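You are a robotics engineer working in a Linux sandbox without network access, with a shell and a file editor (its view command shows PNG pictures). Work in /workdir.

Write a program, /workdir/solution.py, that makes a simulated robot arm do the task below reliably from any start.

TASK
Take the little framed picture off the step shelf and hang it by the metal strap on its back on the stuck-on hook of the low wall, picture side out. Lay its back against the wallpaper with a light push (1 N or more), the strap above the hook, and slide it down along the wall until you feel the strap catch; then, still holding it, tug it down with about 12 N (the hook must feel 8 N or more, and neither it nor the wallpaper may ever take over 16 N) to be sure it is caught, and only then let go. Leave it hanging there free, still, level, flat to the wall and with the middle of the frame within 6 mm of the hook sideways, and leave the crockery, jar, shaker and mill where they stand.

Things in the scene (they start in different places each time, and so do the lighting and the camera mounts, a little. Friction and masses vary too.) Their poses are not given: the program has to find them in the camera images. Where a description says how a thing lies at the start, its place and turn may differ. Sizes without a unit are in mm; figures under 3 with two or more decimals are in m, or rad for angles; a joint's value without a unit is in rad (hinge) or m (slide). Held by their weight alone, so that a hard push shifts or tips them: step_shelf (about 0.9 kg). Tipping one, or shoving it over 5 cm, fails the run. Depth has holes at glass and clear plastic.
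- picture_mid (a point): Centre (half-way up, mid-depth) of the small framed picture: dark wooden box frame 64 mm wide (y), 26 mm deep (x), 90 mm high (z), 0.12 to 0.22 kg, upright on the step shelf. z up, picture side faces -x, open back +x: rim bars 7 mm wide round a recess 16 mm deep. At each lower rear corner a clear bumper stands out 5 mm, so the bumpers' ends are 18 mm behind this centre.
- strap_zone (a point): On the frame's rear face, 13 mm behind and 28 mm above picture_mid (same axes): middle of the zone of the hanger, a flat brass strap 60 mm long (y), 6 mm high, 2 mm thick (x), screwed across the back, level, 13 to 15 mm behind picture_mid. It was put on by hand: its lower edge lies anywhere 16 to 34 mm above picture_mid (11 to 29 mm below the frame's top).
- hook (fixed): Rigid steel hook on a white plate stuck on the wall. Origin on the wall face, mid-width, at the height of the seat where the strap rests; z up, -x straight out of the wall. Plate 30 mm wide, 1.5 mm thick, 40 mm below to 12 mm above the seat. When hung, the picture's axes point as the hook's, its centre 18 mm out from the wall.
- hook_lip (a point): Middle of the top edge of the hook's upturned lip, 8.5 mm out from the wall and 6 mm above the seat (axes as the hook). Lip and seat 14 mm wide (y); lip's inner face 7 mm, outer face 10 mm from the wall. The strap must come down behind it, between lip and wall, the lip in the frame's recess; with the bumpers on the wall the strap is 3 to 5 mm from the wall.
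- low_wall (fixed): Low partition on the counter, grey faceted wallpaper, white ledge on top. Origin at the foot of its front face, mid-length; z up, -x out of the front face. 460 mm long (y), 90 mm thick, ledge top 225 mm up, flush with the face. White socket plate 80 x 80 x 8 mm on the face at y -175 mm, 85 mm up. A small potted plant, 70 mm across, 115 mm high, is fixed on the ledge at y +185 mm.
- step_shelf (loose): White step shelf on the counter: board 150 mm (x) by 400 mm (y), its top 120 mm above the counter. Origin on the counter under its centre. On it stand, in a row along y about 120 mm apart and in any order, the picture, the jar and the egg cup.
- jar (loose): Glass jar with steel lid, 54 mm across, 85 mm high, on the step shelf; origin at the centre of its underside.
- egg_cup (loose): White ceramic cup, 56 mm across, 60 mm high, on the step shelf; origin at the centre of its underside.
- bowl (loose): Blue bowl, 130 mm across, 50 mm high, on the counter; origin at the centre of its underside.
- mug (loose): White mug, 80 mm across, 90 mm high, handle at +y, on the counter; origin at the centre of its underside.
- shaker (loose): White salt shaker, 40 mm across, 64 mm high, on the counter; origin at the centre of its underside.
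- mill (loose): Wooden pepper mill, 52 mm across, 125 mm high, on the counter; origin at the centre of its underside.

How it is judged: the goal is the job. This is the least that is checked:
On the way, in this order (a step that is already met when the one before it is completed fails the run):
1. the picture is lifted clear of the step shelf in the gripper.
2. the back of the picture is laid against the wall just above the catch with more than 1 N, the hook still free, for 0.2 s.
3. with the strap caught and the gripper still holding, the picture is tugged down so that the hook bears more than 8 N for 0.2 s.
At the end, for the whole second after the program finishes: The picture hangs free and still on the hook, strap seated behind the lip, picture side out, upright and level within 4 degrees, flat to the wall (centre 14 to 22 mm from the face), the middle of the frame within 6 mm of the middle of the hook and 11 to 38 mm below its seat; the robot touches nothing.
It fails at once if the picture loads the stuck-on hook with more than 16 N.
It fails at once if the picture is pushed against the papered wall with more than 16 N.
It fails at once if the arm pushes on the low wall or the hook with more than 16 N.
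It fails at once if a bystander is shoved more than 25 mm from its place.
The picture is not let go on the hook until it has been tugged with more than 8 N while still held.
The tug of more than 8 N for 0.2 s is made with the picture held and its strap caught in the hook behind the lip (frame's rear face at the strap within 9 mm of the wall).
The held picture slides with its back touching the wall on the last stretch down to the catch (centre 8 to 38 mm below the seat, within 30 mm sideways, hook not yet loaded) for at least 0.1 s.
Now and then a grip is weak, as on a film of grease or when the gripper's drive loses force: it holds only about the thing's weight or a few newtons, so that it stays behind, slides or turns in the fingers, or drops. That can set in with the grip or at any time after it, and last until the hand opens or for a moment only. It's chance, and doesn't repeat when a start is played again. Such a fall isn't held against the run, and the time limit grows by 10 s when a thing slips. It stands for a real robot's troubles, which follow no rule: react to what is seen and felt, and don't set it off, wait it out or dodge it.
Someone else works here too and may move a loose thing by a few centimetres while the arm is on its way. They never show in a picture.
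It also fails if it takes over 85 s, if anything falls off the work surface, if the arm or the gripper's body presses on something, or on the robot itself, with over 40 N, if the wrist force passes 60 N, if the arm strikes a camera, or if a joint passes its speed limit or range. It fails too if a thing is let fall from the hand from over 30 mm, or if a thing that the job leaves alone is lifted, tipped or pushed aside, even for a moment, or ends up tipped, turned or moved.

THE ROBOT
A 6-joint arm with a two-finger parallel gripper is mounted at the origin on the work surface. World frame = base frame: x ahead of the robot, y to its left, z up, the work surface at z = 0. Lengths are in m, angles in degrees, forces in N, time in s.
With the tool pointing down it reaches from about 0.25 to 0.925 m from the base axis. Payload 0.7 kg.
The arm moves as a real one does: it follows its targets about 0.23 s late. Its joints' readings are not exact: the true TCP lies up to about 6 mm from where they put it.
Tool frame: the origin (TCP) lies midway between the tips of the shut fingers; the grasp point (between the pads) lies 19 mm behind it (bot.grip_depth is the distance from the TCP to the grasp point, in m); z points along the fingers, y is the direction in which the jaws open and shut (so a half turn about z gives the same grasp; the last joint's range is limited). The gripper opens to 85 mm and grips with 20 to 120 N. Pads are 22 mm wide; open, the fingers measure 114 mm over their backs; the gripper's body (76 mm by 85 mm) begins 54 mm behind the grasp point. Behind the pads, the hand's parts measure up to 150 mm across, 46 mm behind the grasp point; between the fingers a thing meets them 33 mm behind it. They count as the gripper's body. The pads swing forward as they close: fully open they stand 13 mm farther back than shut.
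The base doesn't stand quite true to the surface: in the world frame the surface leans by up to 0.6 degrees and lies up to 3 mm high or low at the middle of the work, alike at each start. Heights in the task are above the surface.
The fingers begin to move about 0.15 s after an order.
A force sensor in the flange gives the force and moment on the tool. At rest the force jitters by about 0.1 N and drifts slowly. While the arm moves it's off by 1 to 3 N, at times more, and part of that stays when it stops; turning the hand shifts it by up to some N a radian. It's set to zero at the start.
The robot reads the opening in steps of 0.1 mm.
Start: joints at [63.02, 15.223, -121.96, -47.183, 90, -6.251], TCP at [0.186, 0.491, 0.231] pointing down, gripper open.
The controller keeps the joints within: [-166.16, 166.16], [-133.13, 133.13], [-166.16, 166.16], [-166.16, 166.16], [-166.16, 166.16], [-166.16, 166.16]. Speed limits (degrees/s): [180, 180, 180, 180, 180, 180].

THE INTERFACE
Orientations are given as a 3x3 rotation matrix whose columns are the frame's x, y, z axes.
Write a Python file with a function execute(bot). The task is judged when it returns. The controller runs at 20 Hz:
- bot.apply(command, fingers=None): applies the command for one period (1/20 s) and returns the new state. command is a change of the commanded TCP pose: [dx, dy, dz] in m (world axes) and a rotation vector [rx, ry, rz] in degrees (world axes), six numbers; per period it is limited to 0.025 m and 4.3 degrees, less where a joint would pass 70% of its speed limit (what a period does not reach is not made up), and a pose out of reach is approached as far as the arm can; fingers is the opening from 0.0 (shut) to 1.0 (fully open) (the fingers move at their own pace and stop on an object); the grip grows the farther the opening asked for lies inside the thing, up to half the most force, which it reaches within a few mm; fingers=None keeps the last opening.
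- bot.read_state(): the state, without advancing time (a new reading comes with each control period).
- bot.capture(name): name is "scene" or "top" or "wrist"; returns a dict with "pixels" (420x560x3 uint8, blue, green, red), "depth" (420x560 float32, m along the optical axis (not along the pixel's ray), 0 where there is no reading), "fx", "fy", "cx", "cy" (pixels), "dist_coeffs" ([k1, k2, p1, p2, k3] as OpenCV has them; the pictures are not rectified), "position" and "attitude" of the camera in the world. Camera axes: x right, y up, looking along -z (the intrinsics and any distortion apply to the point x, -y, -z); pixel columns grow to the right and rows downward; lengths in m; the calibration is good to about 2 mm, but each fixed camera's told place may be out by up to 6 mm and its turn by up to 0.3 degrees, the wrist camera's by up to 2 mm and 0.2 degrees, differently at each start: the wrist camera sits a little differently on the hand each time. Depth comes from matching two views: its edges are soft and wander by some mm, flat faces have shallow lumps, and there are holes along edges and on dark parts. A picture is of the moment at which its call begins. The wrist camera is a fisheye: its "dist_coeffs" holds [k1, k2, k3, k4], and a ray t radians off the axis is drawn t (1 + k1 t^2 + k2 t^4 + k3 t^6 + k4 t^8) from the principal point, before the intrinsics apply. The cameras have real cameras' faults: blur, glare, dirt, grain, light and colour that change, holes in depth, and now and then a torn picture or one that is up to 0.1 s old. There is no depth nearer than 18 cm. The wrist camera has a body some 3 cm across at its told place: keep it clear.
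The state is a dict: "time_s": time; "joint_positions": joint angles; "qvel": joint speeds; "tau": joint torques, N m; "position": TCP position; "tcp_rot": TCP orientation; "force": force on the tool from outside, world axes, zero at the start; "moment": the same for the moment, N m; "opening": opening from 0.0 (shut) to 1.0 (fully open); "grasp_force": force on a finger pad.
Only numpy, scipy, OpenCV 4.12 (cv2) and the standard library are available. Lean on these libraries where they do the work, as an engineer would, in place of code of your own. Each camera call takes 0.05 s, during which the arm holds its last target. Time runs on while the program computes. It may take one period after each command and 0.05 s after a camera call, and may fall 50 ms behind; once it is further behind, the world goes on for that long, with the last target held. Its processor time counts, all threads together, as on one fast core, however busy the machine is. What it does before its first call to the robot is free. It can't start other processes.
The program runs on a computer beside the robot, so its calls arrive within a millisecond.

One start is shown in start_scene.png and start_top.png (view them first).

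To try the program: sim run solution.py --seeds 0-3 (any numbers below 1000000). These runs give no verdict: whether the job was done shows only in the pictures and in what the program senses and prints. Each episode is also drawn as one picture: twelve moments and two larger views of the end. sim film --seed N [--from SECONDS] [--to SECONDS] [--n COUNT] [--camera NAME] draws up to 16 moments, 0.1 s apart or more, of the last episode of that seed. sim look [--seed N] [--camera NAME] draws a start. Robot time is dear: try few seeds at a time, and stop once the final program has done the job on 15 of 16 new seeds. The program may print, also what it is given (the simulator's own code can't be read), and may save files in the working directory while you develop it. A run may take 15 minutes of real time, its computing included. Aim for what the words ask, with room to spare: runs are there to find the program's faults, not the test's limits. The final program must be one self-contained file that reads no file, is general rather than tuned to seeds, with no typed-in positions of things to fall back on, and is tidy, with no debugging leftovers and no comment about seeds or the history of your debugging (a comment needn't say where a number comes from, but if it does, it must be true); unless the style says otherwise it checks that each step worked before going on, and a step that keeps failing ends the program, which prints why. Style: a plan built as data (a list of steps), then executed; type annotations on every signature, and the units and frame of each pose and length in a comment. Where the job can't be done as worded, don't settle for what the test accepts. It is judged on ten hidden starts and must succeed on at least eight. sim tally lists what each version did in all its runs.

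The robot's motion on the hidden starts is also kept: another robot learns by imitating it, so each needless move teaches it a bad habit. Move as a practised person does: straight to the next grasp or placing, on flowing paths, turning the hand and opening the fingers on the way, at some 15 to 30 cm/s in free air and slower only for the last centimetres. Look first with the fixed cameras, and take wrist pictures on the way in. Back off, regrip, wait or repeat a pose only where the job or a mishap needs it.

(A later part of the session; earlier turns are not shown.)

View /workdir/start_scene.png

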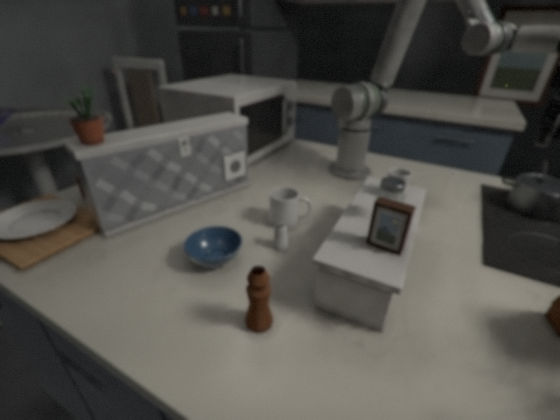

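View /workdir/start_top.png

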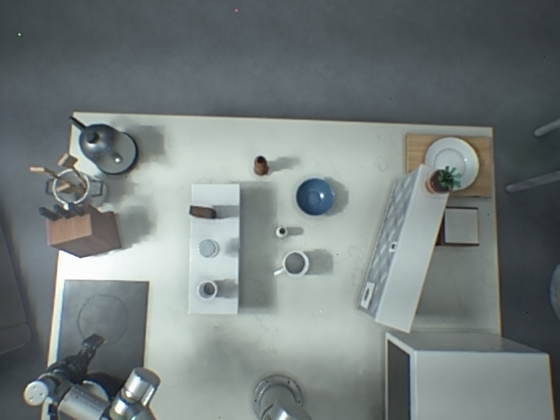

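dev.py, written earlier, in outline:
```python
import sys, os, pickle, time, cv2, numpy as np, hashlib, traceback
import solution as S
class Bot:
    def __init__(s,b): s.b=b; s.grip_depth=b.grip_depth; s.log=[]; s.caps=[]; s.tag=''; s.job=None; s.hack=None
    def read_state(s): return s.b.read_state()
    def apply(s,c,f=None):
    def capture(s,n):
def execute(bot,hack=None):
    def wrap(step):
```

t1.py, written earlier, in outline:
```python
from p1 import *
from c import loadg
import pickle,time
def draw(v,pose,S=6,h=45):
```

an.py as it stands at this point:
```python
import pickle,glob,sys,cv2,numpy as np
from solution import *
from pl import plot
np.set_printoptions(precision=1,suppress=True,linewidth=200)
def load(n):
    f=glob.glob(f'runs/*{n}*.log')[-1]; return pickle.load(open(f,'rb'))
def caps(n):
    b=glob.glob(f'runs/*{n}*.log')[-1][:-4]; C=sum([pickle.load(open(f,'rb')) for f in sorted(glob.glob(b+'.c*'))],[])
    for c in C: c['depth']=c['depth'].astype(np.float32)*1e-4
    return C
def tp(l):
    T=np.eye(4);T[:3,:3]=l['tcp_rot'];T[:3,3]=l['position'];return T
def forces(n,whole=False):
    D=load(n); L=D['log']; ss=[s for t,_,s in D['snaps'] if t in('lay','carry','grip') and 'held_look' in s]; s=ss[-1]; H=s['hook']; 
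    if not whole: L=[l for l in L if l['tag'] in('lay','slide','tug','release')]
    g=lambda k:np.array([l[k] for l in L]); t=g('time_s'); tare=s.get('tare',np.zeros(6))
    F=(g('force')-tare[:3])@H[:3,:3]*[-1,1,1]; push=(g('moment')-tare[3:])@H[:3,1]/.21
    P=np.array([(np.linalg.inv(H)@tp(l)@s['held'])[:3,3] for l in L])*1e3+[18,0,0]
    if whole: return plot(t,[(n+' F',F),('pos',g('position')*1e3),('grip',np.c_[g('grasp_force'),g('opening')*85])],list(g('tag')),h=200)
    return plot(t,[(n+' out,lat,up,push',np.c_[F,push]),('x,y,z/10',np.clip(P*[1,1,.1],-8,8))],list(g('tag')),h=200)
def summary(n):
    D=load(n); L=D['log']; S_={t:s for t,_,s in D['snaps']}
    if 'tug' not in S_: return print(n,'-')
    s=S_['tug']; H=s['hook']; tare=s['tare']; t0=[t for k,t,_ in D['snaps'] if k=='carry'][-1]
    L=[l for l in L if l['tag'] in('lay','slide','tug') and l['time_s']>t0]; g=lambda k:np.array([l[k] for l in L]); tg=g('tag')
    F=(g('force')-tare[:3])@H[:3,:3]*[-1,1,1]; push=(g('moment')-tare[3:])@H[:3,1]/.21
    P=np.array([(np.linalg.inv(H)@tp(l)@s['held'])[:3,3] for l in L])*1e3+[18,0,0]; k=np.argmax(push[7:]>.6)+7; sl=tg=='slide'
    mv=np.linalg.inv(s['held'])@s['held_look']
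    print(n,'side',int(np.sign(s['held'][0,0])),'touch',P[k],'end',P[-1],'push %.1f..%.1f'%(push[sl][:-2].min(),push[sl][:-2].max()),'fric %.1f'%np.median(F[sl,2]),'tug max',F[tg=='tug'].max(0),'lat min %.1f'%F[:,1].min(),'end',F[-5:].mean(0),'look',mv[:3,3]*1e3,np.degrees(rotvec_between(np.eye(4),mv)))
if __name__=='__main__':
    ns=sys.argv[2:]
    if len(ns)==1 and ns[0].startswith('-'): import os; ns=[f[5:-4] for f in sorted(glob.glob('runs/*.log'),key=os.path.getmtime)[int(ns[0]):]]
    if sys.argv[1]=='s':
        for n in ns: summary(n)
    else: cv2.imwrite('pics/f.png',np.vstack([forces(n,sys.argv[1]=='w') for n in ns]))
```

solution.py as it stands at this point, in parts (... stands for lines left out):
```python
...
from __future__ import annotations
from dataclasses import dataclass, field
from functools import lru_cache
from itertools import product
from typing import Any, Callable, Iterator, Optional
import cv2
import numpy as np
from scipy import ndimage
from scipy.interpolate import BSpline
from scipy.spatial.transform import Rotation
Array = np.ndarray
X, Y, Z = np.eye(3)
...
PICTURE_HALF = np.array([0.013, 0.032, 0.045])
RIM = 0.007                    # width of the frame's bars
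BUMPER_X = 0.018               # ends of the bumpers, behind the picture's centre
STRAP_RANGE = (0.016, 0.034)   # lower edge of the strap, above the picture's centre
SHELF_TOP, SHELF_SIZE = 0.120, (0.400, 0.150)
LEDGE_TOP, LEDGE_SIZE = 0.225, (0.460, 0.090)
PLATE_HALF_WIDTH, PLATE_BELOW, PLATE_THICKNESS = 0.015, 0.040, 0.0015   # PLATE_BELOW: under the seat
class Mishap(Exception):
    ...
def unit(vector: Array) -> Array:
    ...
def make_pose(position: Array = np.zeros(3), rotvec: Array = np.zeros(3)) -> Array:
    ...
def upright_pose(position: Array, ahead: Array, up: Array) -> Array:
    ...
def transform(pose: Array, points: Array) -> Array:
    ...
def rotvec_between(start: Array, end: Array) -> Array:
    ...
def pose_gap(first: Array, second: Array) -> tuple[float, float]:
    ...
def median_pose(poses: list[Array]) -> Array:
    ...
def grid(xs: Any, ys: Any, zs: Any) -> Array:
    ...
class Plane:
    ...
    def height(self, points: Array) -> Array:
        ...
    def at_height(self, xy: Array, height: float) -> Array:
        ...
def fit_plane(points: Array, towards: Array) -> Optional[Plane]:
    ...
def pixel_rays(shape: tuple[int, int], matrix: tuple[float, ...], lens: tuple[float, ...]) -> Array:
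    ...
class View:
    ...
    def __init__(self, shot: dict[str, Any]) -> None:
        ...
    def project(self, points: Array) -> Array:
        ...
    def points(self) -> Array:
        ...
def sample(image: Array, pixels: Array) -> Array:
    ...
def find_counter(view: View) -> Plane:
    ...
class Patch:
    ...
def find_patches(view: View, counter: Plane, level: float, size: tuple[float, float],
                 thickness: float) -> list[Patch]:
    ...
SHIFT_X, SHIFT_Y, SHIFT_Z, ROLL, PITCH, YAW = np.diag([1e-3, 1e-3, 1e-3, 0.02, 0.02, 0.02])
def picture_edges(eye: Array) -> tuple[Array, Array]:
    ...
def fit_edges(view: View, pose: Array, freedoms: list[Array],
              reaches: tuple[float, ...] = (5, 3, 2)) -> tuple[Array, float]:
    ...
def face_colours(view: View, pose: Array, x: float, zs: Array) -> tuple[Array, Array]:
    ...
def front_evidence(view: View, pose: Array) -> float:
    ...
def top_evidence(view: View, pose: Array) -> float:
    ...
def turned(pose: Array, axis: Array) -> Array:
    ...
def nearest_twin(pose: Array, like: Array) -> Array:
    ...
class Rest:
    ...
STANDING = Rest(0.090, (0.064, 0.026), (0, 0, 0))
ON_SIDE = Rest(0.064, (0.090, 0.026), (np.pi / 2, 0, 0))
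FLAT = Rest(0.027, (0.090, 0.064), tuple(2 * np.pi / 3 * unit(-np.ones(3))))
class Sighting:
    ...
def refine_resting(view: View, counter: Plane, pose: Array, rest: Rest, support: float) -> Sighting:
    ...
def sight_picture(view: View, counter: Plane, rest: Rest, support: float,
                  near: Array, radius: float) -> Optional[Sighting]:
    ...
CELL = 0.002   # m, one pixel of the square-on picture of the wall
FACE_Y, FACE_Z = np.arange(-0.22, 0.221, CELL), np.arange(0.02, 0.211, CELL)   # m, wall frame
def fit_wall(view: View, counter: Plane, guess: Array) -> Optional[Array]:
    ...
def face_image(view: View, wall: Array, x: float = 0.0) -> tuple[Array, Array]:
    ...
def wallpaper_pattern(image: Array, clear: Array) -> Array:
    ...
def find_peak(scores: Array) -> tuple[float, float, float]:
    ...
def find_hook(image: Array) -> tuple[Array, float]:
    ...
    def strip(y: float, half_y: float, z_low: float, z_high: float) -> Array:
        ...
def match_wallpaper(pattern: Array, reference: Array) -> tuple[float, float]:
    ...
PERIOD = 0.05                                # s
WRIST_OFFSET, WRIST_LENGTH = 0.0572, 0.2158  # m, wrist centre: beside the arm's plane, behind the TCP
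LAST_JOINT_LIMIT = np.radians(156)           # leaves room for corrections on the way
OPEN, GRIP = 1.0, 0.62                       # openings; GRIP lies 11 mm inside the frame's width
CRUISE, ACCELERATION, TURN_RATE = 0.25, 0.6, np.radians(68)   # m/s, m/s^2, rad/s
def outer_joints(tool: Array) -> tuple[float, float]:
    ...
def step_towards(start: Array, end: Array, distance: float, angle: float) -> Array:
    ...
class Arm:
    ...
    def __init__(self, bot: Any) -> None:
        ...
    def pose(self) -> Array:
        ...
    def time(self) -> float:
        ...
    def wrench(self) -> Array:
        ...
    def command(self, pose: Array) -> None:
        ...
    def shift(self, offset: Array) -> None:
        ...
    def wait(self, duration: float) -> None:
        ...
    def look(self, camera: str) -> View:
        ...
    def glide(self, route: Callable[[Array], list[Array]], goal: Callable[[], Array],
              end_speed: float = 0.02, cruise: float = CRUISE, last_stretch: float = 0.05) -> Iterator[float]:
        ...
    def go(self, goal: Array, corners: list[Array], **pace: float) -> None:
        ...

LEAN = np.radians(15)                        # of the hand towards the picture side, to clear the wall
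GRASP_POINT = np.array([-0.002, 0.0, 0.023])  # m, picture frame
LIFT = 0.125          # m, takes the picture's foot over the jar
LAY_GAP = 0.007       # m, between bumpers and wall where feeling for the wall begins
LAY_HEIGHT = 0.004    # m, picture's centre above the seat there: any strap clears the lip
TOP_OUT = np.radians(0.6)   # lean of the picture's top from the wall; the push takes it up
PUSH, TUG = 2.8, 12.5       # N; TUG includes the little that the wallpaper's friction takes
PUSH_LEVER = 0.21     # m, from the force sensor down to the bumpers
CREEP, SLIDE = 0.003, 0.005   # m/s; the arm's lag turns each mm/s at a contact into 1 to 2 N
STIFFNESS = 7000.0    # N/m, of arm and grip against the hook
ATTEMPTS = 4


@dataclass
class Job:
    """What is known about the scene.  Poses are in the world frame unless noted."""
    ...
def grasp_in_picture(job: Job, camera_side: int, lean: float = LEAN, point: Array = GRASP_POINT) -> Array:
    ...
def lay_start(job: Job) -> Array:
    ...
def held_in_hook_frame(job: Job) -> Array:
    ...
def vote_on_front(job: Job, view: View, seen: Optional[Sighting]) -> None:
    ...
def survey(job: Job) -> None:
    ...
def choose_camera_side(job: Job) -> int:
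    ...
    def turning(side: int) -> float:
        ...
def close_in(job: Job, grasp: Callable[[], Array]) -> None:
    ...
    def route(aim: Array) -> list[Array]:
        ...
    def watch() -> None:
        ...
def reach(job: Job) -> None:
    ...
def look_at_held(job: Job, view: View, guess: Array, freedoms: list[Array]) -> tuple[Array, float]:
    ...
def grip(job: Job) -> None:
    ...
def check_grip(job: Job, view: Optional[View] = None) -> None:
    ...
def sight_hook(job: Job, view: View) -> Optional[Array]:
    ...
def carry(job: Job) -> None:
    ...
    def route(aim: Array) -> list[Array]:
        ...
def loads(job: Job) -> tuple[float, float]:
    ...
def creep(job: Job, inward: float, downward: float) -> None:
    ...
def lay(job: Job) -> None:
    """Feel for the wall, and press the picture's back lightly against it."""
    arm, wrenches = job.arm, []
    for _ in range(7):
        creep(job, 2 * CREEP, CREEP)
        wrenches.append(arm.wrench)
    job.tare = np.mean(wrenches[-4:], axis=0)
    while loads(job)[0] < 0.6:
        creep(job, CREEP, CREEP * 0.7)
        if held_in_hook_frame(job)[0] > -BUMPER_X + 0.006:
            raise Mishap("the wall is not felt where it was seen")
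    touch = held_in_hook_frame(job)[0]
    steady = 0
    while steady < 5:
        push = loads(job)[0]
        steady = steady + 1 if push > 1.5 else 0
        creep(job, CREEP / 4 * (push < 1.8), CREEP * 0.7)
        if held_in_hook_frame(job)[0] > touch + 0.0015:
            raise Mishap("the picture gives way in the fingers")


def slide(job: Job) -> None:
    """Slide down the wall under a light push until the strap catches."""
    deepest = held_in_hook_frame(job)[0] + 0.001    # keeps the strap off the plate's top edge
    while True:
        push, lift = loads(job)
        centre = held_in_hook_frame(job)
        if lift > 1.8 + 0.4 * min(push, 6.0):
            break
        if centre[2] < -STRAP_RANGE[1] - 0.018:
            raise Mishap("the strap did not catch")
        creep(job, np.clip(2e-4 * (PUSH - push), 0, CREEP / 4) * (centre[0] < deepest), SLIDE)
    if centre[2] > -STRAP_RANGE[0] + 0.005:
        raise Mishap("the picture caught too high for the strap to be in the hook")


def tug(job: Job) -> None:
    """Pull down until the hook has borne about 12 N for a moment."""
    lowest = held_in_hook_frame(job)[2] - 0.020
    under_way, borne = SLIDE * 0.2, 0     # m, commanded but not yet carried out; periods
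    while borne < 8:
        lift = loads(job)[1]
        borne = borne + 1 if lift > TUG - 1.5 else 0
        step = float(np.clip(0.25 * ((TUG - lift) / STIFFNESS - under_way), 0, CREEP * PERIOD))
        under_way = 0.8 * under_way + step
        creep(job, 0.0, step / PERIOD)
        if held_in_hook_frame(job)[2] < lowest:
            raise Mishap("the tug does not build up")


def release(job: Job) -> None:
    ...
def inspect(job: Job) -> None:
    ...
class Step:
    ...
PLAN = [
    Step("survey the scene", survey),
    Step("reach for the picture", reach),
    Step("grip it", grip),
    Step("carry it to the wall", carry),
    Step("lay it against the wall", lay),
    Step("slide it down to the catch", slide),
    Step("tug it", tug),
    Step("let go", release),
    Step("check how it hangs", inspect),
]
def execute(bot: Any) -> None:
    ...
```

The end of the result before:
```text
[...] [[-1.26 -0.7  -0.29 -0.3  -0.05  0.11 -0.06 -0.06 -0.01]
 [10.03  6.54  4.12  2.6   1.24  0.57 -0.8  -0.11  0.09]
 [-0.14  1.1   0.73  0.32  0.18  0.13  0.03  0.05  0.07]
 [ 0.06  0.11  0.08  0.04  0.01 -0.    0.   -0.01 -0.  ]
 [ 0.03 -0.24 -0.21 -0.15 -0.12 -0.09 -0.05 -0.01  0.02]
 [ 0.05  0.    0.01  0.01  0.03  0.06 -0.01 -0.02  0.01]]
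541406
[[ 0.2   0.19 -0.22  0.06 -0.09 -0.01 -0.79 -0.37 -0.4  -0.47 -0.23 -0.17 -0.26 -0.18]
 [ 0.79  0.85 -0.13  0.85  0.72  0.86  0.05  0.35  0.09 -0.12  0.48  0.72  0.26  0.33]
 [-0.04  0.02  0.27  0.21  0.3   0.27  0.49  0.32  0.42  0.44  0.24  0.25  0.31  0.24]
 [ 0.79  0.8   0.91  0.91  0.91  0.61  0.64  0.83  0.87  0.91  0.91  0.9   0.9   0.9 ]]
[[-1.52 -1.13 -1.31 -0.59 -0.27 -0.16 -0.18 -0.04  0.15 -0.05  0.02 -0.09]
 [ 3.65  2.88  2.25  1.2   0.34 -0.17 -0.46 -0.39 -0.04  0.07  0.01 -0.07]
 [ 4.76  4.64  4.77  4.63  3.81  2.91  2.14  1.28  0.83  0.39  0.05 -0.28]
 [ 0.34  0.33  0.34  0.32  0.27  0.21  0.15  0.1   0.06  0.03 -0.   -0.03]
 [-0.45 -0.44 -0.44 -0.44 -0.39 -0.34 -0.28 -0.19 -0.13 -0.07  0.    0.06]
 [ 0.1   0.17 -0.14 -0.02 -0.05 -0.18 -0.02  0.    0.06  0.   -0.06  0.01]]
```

```bash
cd /workdir; python3 - <<'E'
s=open('p3.py').read()
s=s.replace("CREEP, SLIDE = 0.003, 0.005 ","CREEP, SLIDE = 0.003, 0.006 ").replace("STIFFNESS = 7000.0 ","LAG_BRAKE = 0.11      # s of motion taken back at a contact, before the lagging arm carries it out\nSTIFFNESS = 6000.0 ")
s=s.replace('''    steady = 0
    while steady < 5:
        push = loads(job)[0]
        steady = steady + 1 if push > 1.5 else 0
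        creep(job, CREEP / 4 * (push < 1.8), CREEP * 0.7)
''','''    creep(job, -CREEP * LAG_BRAKE / PERIOD, CREEP * 0.7)
    steady, settled = 0, arm.time + 0.25
    while steady < 5:
        push = loads(job)[0]
        steady = steady + 1 if push > 1.5 else 0
        creep(job, CREEP / 4 * (push < 1.8 and arm.time > settled), CREEP * 0.7)
''')
s=s.replace('''    if centre[2] > -STRAP_RANGE[0] + 0.005:''','''    creep(job, 0.0, -SLIDE * LAG_BRAKE / PERIOD)
    if centre[2] > -STRAP_RANGE[0] + 0.005:''').replace("SLIDE * 0.2, 0 ","SLIDE * LAG_BRAKE, 0 ").replace("TUG - 1.5","TUG - 1.2").replace("borne < 8","borne < 7").replace("PUSH, TUG = 2.8","PUSH, TUG = 2.5")
open('p3.py','w').write(s)
E
cat p1.py p2.py p3.py > solution.py
cat > dev_pull.py <<'E'
import sys; sys.path.insert(0,'/workdir')
import dev, solution as S, numpy as np
def pull(job):
    x0=S.held_in_hook_frame(job)[0]; out=[]
    for i in range(170):
        S.creep(job,-.002,0); F=-(job.arm.wrench-job.tare)[:3]@job.hook[:3,0]
        if F<-8.5: break
    job.arm.wait(.2)
S.PLAN[7:]=[S.Step('pull',pull)]
def execute(bot): dev.execute(bot)
E
sim run dev_pull.py --seeds 4-11 | grep -v drawn;  python3 an.py s -8
cat > t7.py <<'E'
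from an import *
import os
ims=[]
for n in [f[5:-4] for f in sorted(glob.glob('runs/*.log'),key=os.path.getmtime)[-8:]]:
    D=load(n); s=D['snaps'][-1][2]; L=[l for l in D['log'] if l['tag']=='pull']
    if not L: continue
    H=s['hook']; F=np.array([-(l['force']-s['tare'][:3])@H[:3,0] for l in L]); x=np.array([(np.linalg.inv(H)@tp(l)@s['held'])[0,3] for l in L])*1e3
    ims.append(plot(np.array([l['time_s'] for l in L]),[(n+' F, x',np.c_[F,(x-x[0])])],w=800,h=300))
ims+=[ims[0]*0]*(len(ims)%2); cv2.imwrite('pics/f.png',np.vstack([np.hstack(ims[i:i+2]) for i in range(0,len(ims),2)]))
E
python3 t7.py
```

View /workdir/pics/f.png

```text
seed 4: ran (24.55 s)
  peaks (forces smoothed over 0.04 s; joint_speed as a share of its limit): {'wrist_N': 17.11, 'joint_speed': 0.35}
  printed:
    RUN 22682_453119 survey 0.1 | reach 3.5 | grip 0.4 | carry 4.0 | lay 2.8 | slide 4.3 | tug 3.1 | pull 4.9
seed 5: ran (24.15 s, 0.05 s of it while the program computed)
  peaks (forces smoothed over 0.04 s; joint_speed as a share of its limit): {'wrist_N': 14.36, 'joint_speed': 0.26}
  printed:
    RUN 22678_545355 survey 0.1 | reach 2.6 | grip 0.5 | carry 3.2 | lay 3.9 | slide 4.8 | tug 2.0 | pull 5.6
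seed 6: ran (22.7 s)
  peaks (forces smoothed over 0.04 s; joint_speed as a share of its limit): {'wrist_N': 15.92, 'joint_speed': 0.31}
  printed:
    RUN 22678_814095 survey 0.1 | reach 3.1 | grip 0.5 | carry 3.2 | lay 2.7 | slide 4.4 | tug 2.5 | pull 4.7
seed 7: ran (23.15 s)
  peaks (forces smoothed over 0.04 s; joint_speed as a share of its limit): {'wrist_N': 13.98, 'joint_speed': 0.2}
  printed:
    RUN 22679_417154 survey 0.1 | reach 3.1 | grip 0.4 | carry 2.8 | lay 4.3 | slide 3.7 | tug 1.9 | pull 5.4
seed 8: ran (23.61 s, 0.06 s of it while the program computed)
  peaks (forces smoothed over 0.04 s; joint_speed as a share of its limit): {'wrist_N': 16.75, 'joint_speed': 0.48}
  printed:
    RUN 22723_741327 survey 0.2 | reach 3.5 | grip 0.4 | carry 3.4 | lay 3.9 | slide 2.9 | tug 1.8 | pull 6.0
seed 9: ran (24.95 s)
  peaks (forces smoothed over 0.04 s; joint_speed as a share of its limit): {'wrist_N': 15.63, 'joint_speed': 0.28}
  printed:
    RUN 22724_541238 survey 0.1 | reach 2.6 | grip 0.4 | carry 3.1 | lay 3.6 | slide 5.3 | tug 1.9 | pull 6.4
seed 10: ran (22.25 s)
  peaks (forces smoothed over 0.04 s; joint_speed as a share of its limit): {'wrist_N': 15.52, 'joint_speed': 0.33}
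  printed:
    RUN 22721_806166 survey 0.1 | reach 2.4 | grip 0.5 | carry 4.2 | lay 2.8 | slide 3.7 | tug 2.2 | pull 5.0
seed 11: ran (15.0 s)
  peaks (forces smoothed over 0.04 s; joint_speed as a share of its limit): {'wrist_N': 9.72, 'joint_speed': 0.37}
  printed:
    could not slide it down to the catch: the picture caught too high for the strap to be in the hook
    RUN 22727_507163 survey 0.1 | reach 3.3 | grip 0.5 | carry 4.1 | lay 3.7 | slide 0.8
8 run
22678_545355 side -1 touch [ 3.2  0.  -3. ] end [  3.5   1.6 -31.7] push 2.0..5.6 fric 0.9 tug max [ 8.7 -3.  12. ] lat min -5.4 end [ 8.5 -5.  11.7] look [-1.4 -0.  -1.5] [-0.   0.3 -0. ]
22678_814095 side 1 touch [-0.3  0.1 -0.6] end [  0.    1.3 -26.2] push 1.9..5.3 fric 1.6 tug max [ 9.1 -3.5 13.1] lat min -6.3 end [ 9.  -6.2 13. ] look [-0.5 -0.  -0.9] [ 0.   0.4 -0. ]
22679_417154 side -1 touch [ 4.7  0.1 -4. ] end [  4.9   1.5 -25.6] push 2.4..5.5 fric 0.8 tug max [ 7.6 -3.2 12.1] lat min -5.8 end [ 7.5 -5.6 12. ] look [-3.  -0.  -1.9] [-0.   0.5 -0. ]
22682_453119 side 1 touch [-0.3  0.  -0.6] end [  0.1   1.4 -26. ] push 2.0..6.7 fric 1.9 tug max [10.1 -2.4 13.9] lat min -5.6 end [10.  -5.3 13.8] look [-0.3 -0.  -1.2] [-0.   1.5 -0. ]
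22721_806166 side 1 touch [-0.1  0.  -0.7] end [  0.3   1.6 -22.3] push 1.7..5.4 fric 1.0 tug max [10.1 -2.3 11.9] lat min -4.9 end [10.1 -4.5 11.6] look [ 1.9 -0.   6.1] [ 0.  -0.1  0. ]
22723_741327 side -1 touch [ 3.3  0.1 -3.1] end [  3.8   1.1 -20. ] push 2.1..5.6 fric 1.1 tug max [12.4 -2.4 12.2] lat min -4.8 end [12.2 -4.5 12. ] look [-1.  -0.  -1.7] [ 0.   0.6 -0. ]
22724_541238 side -1 touch [ 2.2  0.1 -2.4] end [  2.6   1.3 -33.7] push 2.1..5.5 fric 1.3 tug max [10.5 -2.5 12. ] lat min -5.5 end [10.4 -5.2 11.7] look [-0.7 -0.  -1.4] [-0.   0.6 -0. ]
22727_507163 -
```

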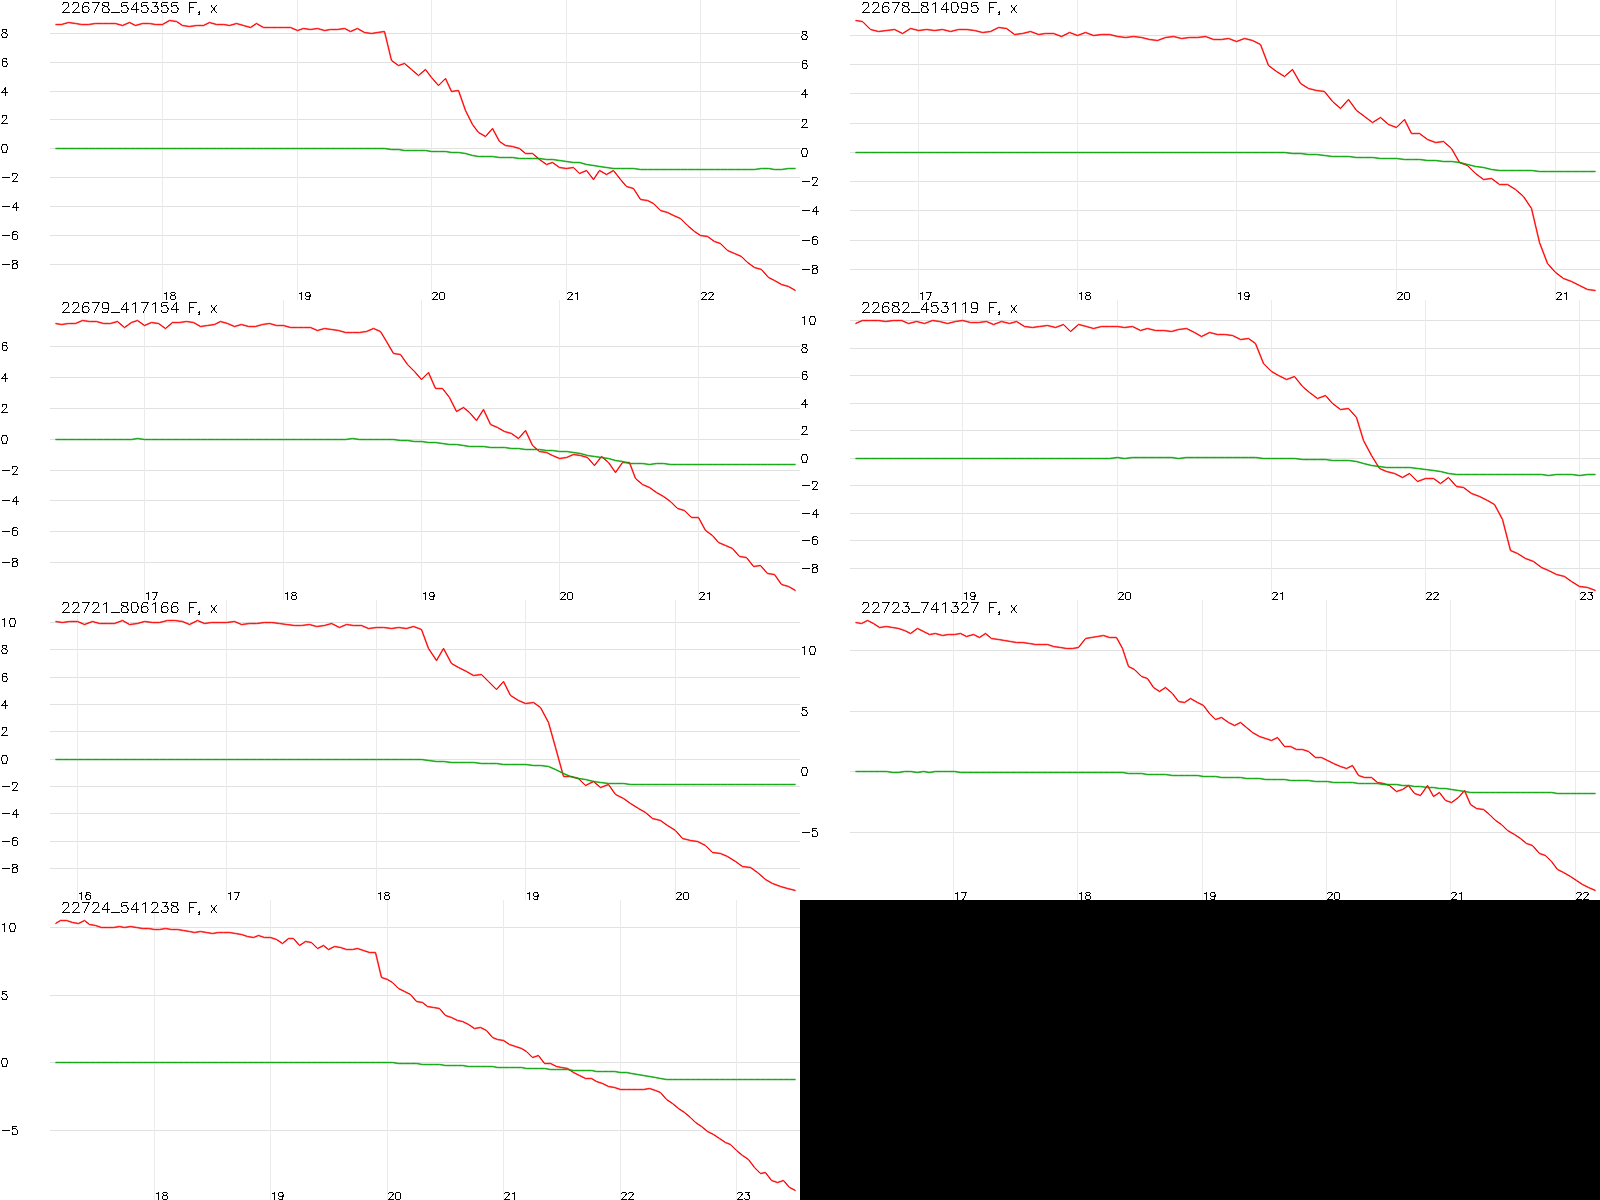

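```bash
cd /workdir; python3 an.py f 507163 741327 453119 541238; python3 - <<'E'
from an import *
o=[]
for n in ['507163','741327','453119']:
    L=[l for l in load(n)['log'] if l['tag'] in('lay','slide','tug')]; g=lambda k:np.array([l[k] for l in L])
    o.append(plot(g('time_s'),[(n+' tau',g('tau')-L[5]['tau']),('qvel',np.clip(g('qvel'),-1.5,1.5))],list(g('tag'))))
cv2.imwrite('pics/a.png',np.vstack(o))
E
```

View /workdir/pics/f.png

View /workdir/pics/a.png

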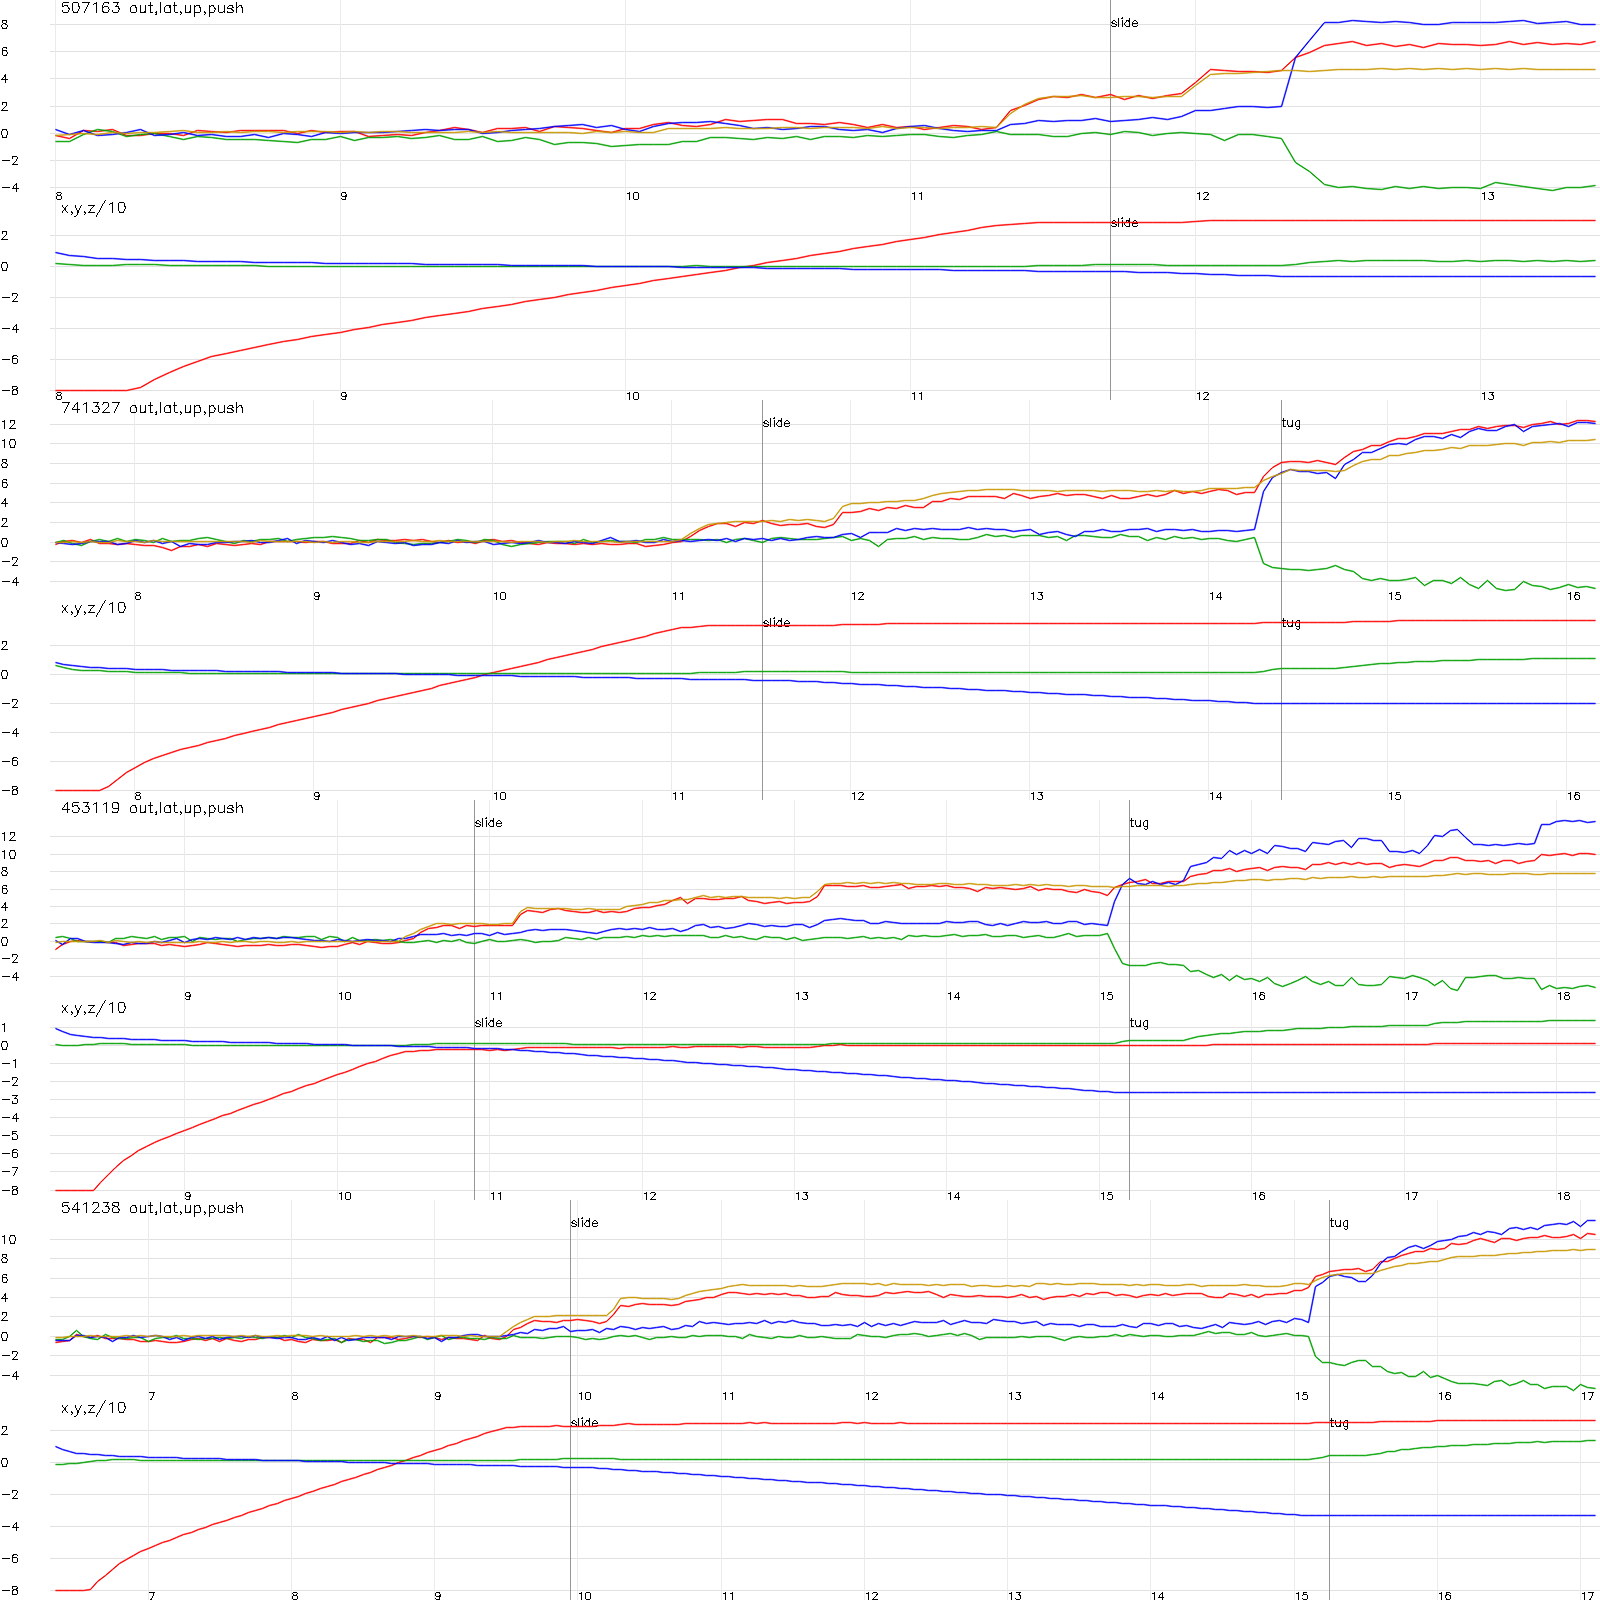

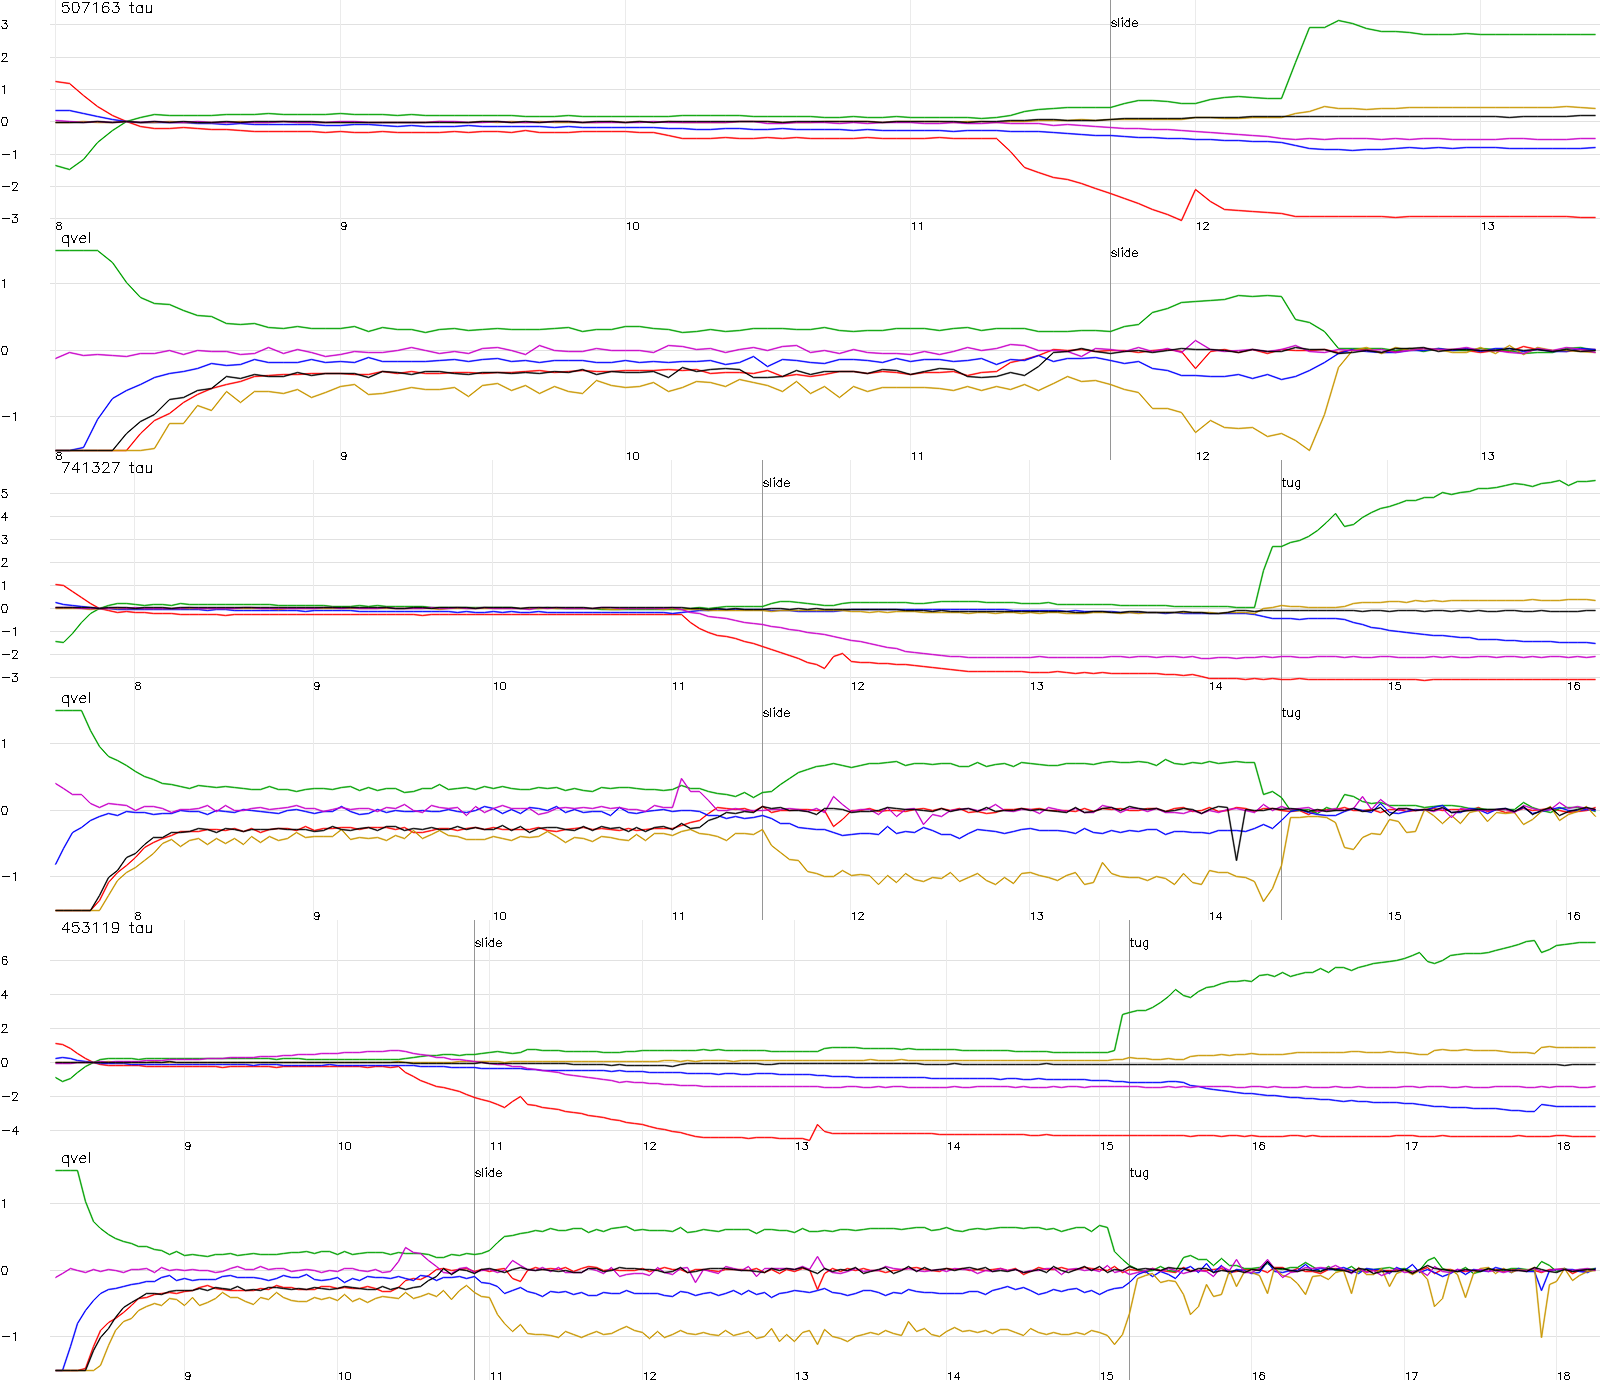

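```bash
cd /workdir; cat > t8.py <<'E'
from an import *
from t1 import draw,tile
import os
o=[]
for n in [f[5:-4] for f in sorted(glob.glob('runs/*.log'),key=os.path.getmtime)[-12:]]:
    D=load(n); s=[s for k,t,s in D['snaps'] if k=='lay'][0]; L=[l for l in D['log'] if l['tag']=='lay']; g=lambda k:np.array([l[k] for l in L])
    o.append(plot(g('time_s'),[(n,np.clip((g('moment')-s['tare'][3:])@s['hook'][:3,1]/.21,-.5,1))],w=550,h=220))
cv2.imwrite('pics/f.png',tile(o,3))
n='507163'; D=load(n); j=Job(None); j.__dict__.update(D['snaps'][-1][2]); ims=[]
print([round(l['grasp_force']) for l in D['log']][::6])
for c in caps(n):
    if c['name']=='wrist' and c['tag'] in('carry','slide','grip'):
        v=View(c); p,q=look_at_held(j,v,j.held_look,[SHIFT_X,SHIFT_Z,PITCH]); d=np.linalg.inv(j.held_look)@p; print(c['tag'],d[:3,3]*1e3,np.degrees(rotvec_between(np.eye(4),d))[1].round(1),round(q,2)); ims.append(draw(v,v.pose@np.linalg.inv(j.camera)@p))
cv2.imwrite('pics/a.png',tile(ims[:2]+ims[-4:],6))
E
python3 t8.py
```

View /workdir/pics/f.png

View /workdir/pics/a.png

```text
[0, 0, 0, 0, 0, 0, 0, 0, 0, 0, 0, 67, 66, 66, 43, 43, 43, 43, 43, 43, 43, 43, 43, 43, 43, 43, 43, 43, 43, 43, 42, 42, 42, 71, 71, 71, 72, 72, 72, 72]
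grip [0.5162 0.     1.9395] -0.2 0.88
carry [0.0804 0.     0.3211] -0.0 0.87
carry [ 0.2217 -0.      0.8779] -0.1 0.86
carry [0.8509 0.     3.0544] -0.4 0.85
carry [ 0.7532 -0.      2.7207] -0.2 0.84
carry [ 0.8042 -0.      2.7835] -0.1 0.7
carry [1.1137 0.     3.809 ] -0.4 0.72
carry [ 1.2702 -0.      4.1209] -0.6 0.85
carry [1.709  0.     5.7291] -0.7 0.81
carry [1.8102 0.     5.7658] -0.7 0.7
carry [ 1.2657 -0.      3.8414] -0.4 0.71
carry [1.5763 0.     5.1809] -0.5 0.72
carry [ 1.3639 -0.      4.3112] -0.2 0.78
carry [1.0462 0.     3.3501] -0.4 0.84
carry [ 0.6172 -0.      2.4618] -0.2 0.87
carry [0.9893 0.     3.7842] -0.3 0.86
carry [ 0.5673 -0.      2.2226] -0.2 0.85
carry [ 0.8075 -0.      3.0277] -0.3 0.85
carry [1.0952 0.     3.843 ] -0.5 0.88
slide [-2.5215 -0.      2.9349] 5.5 0.87
```

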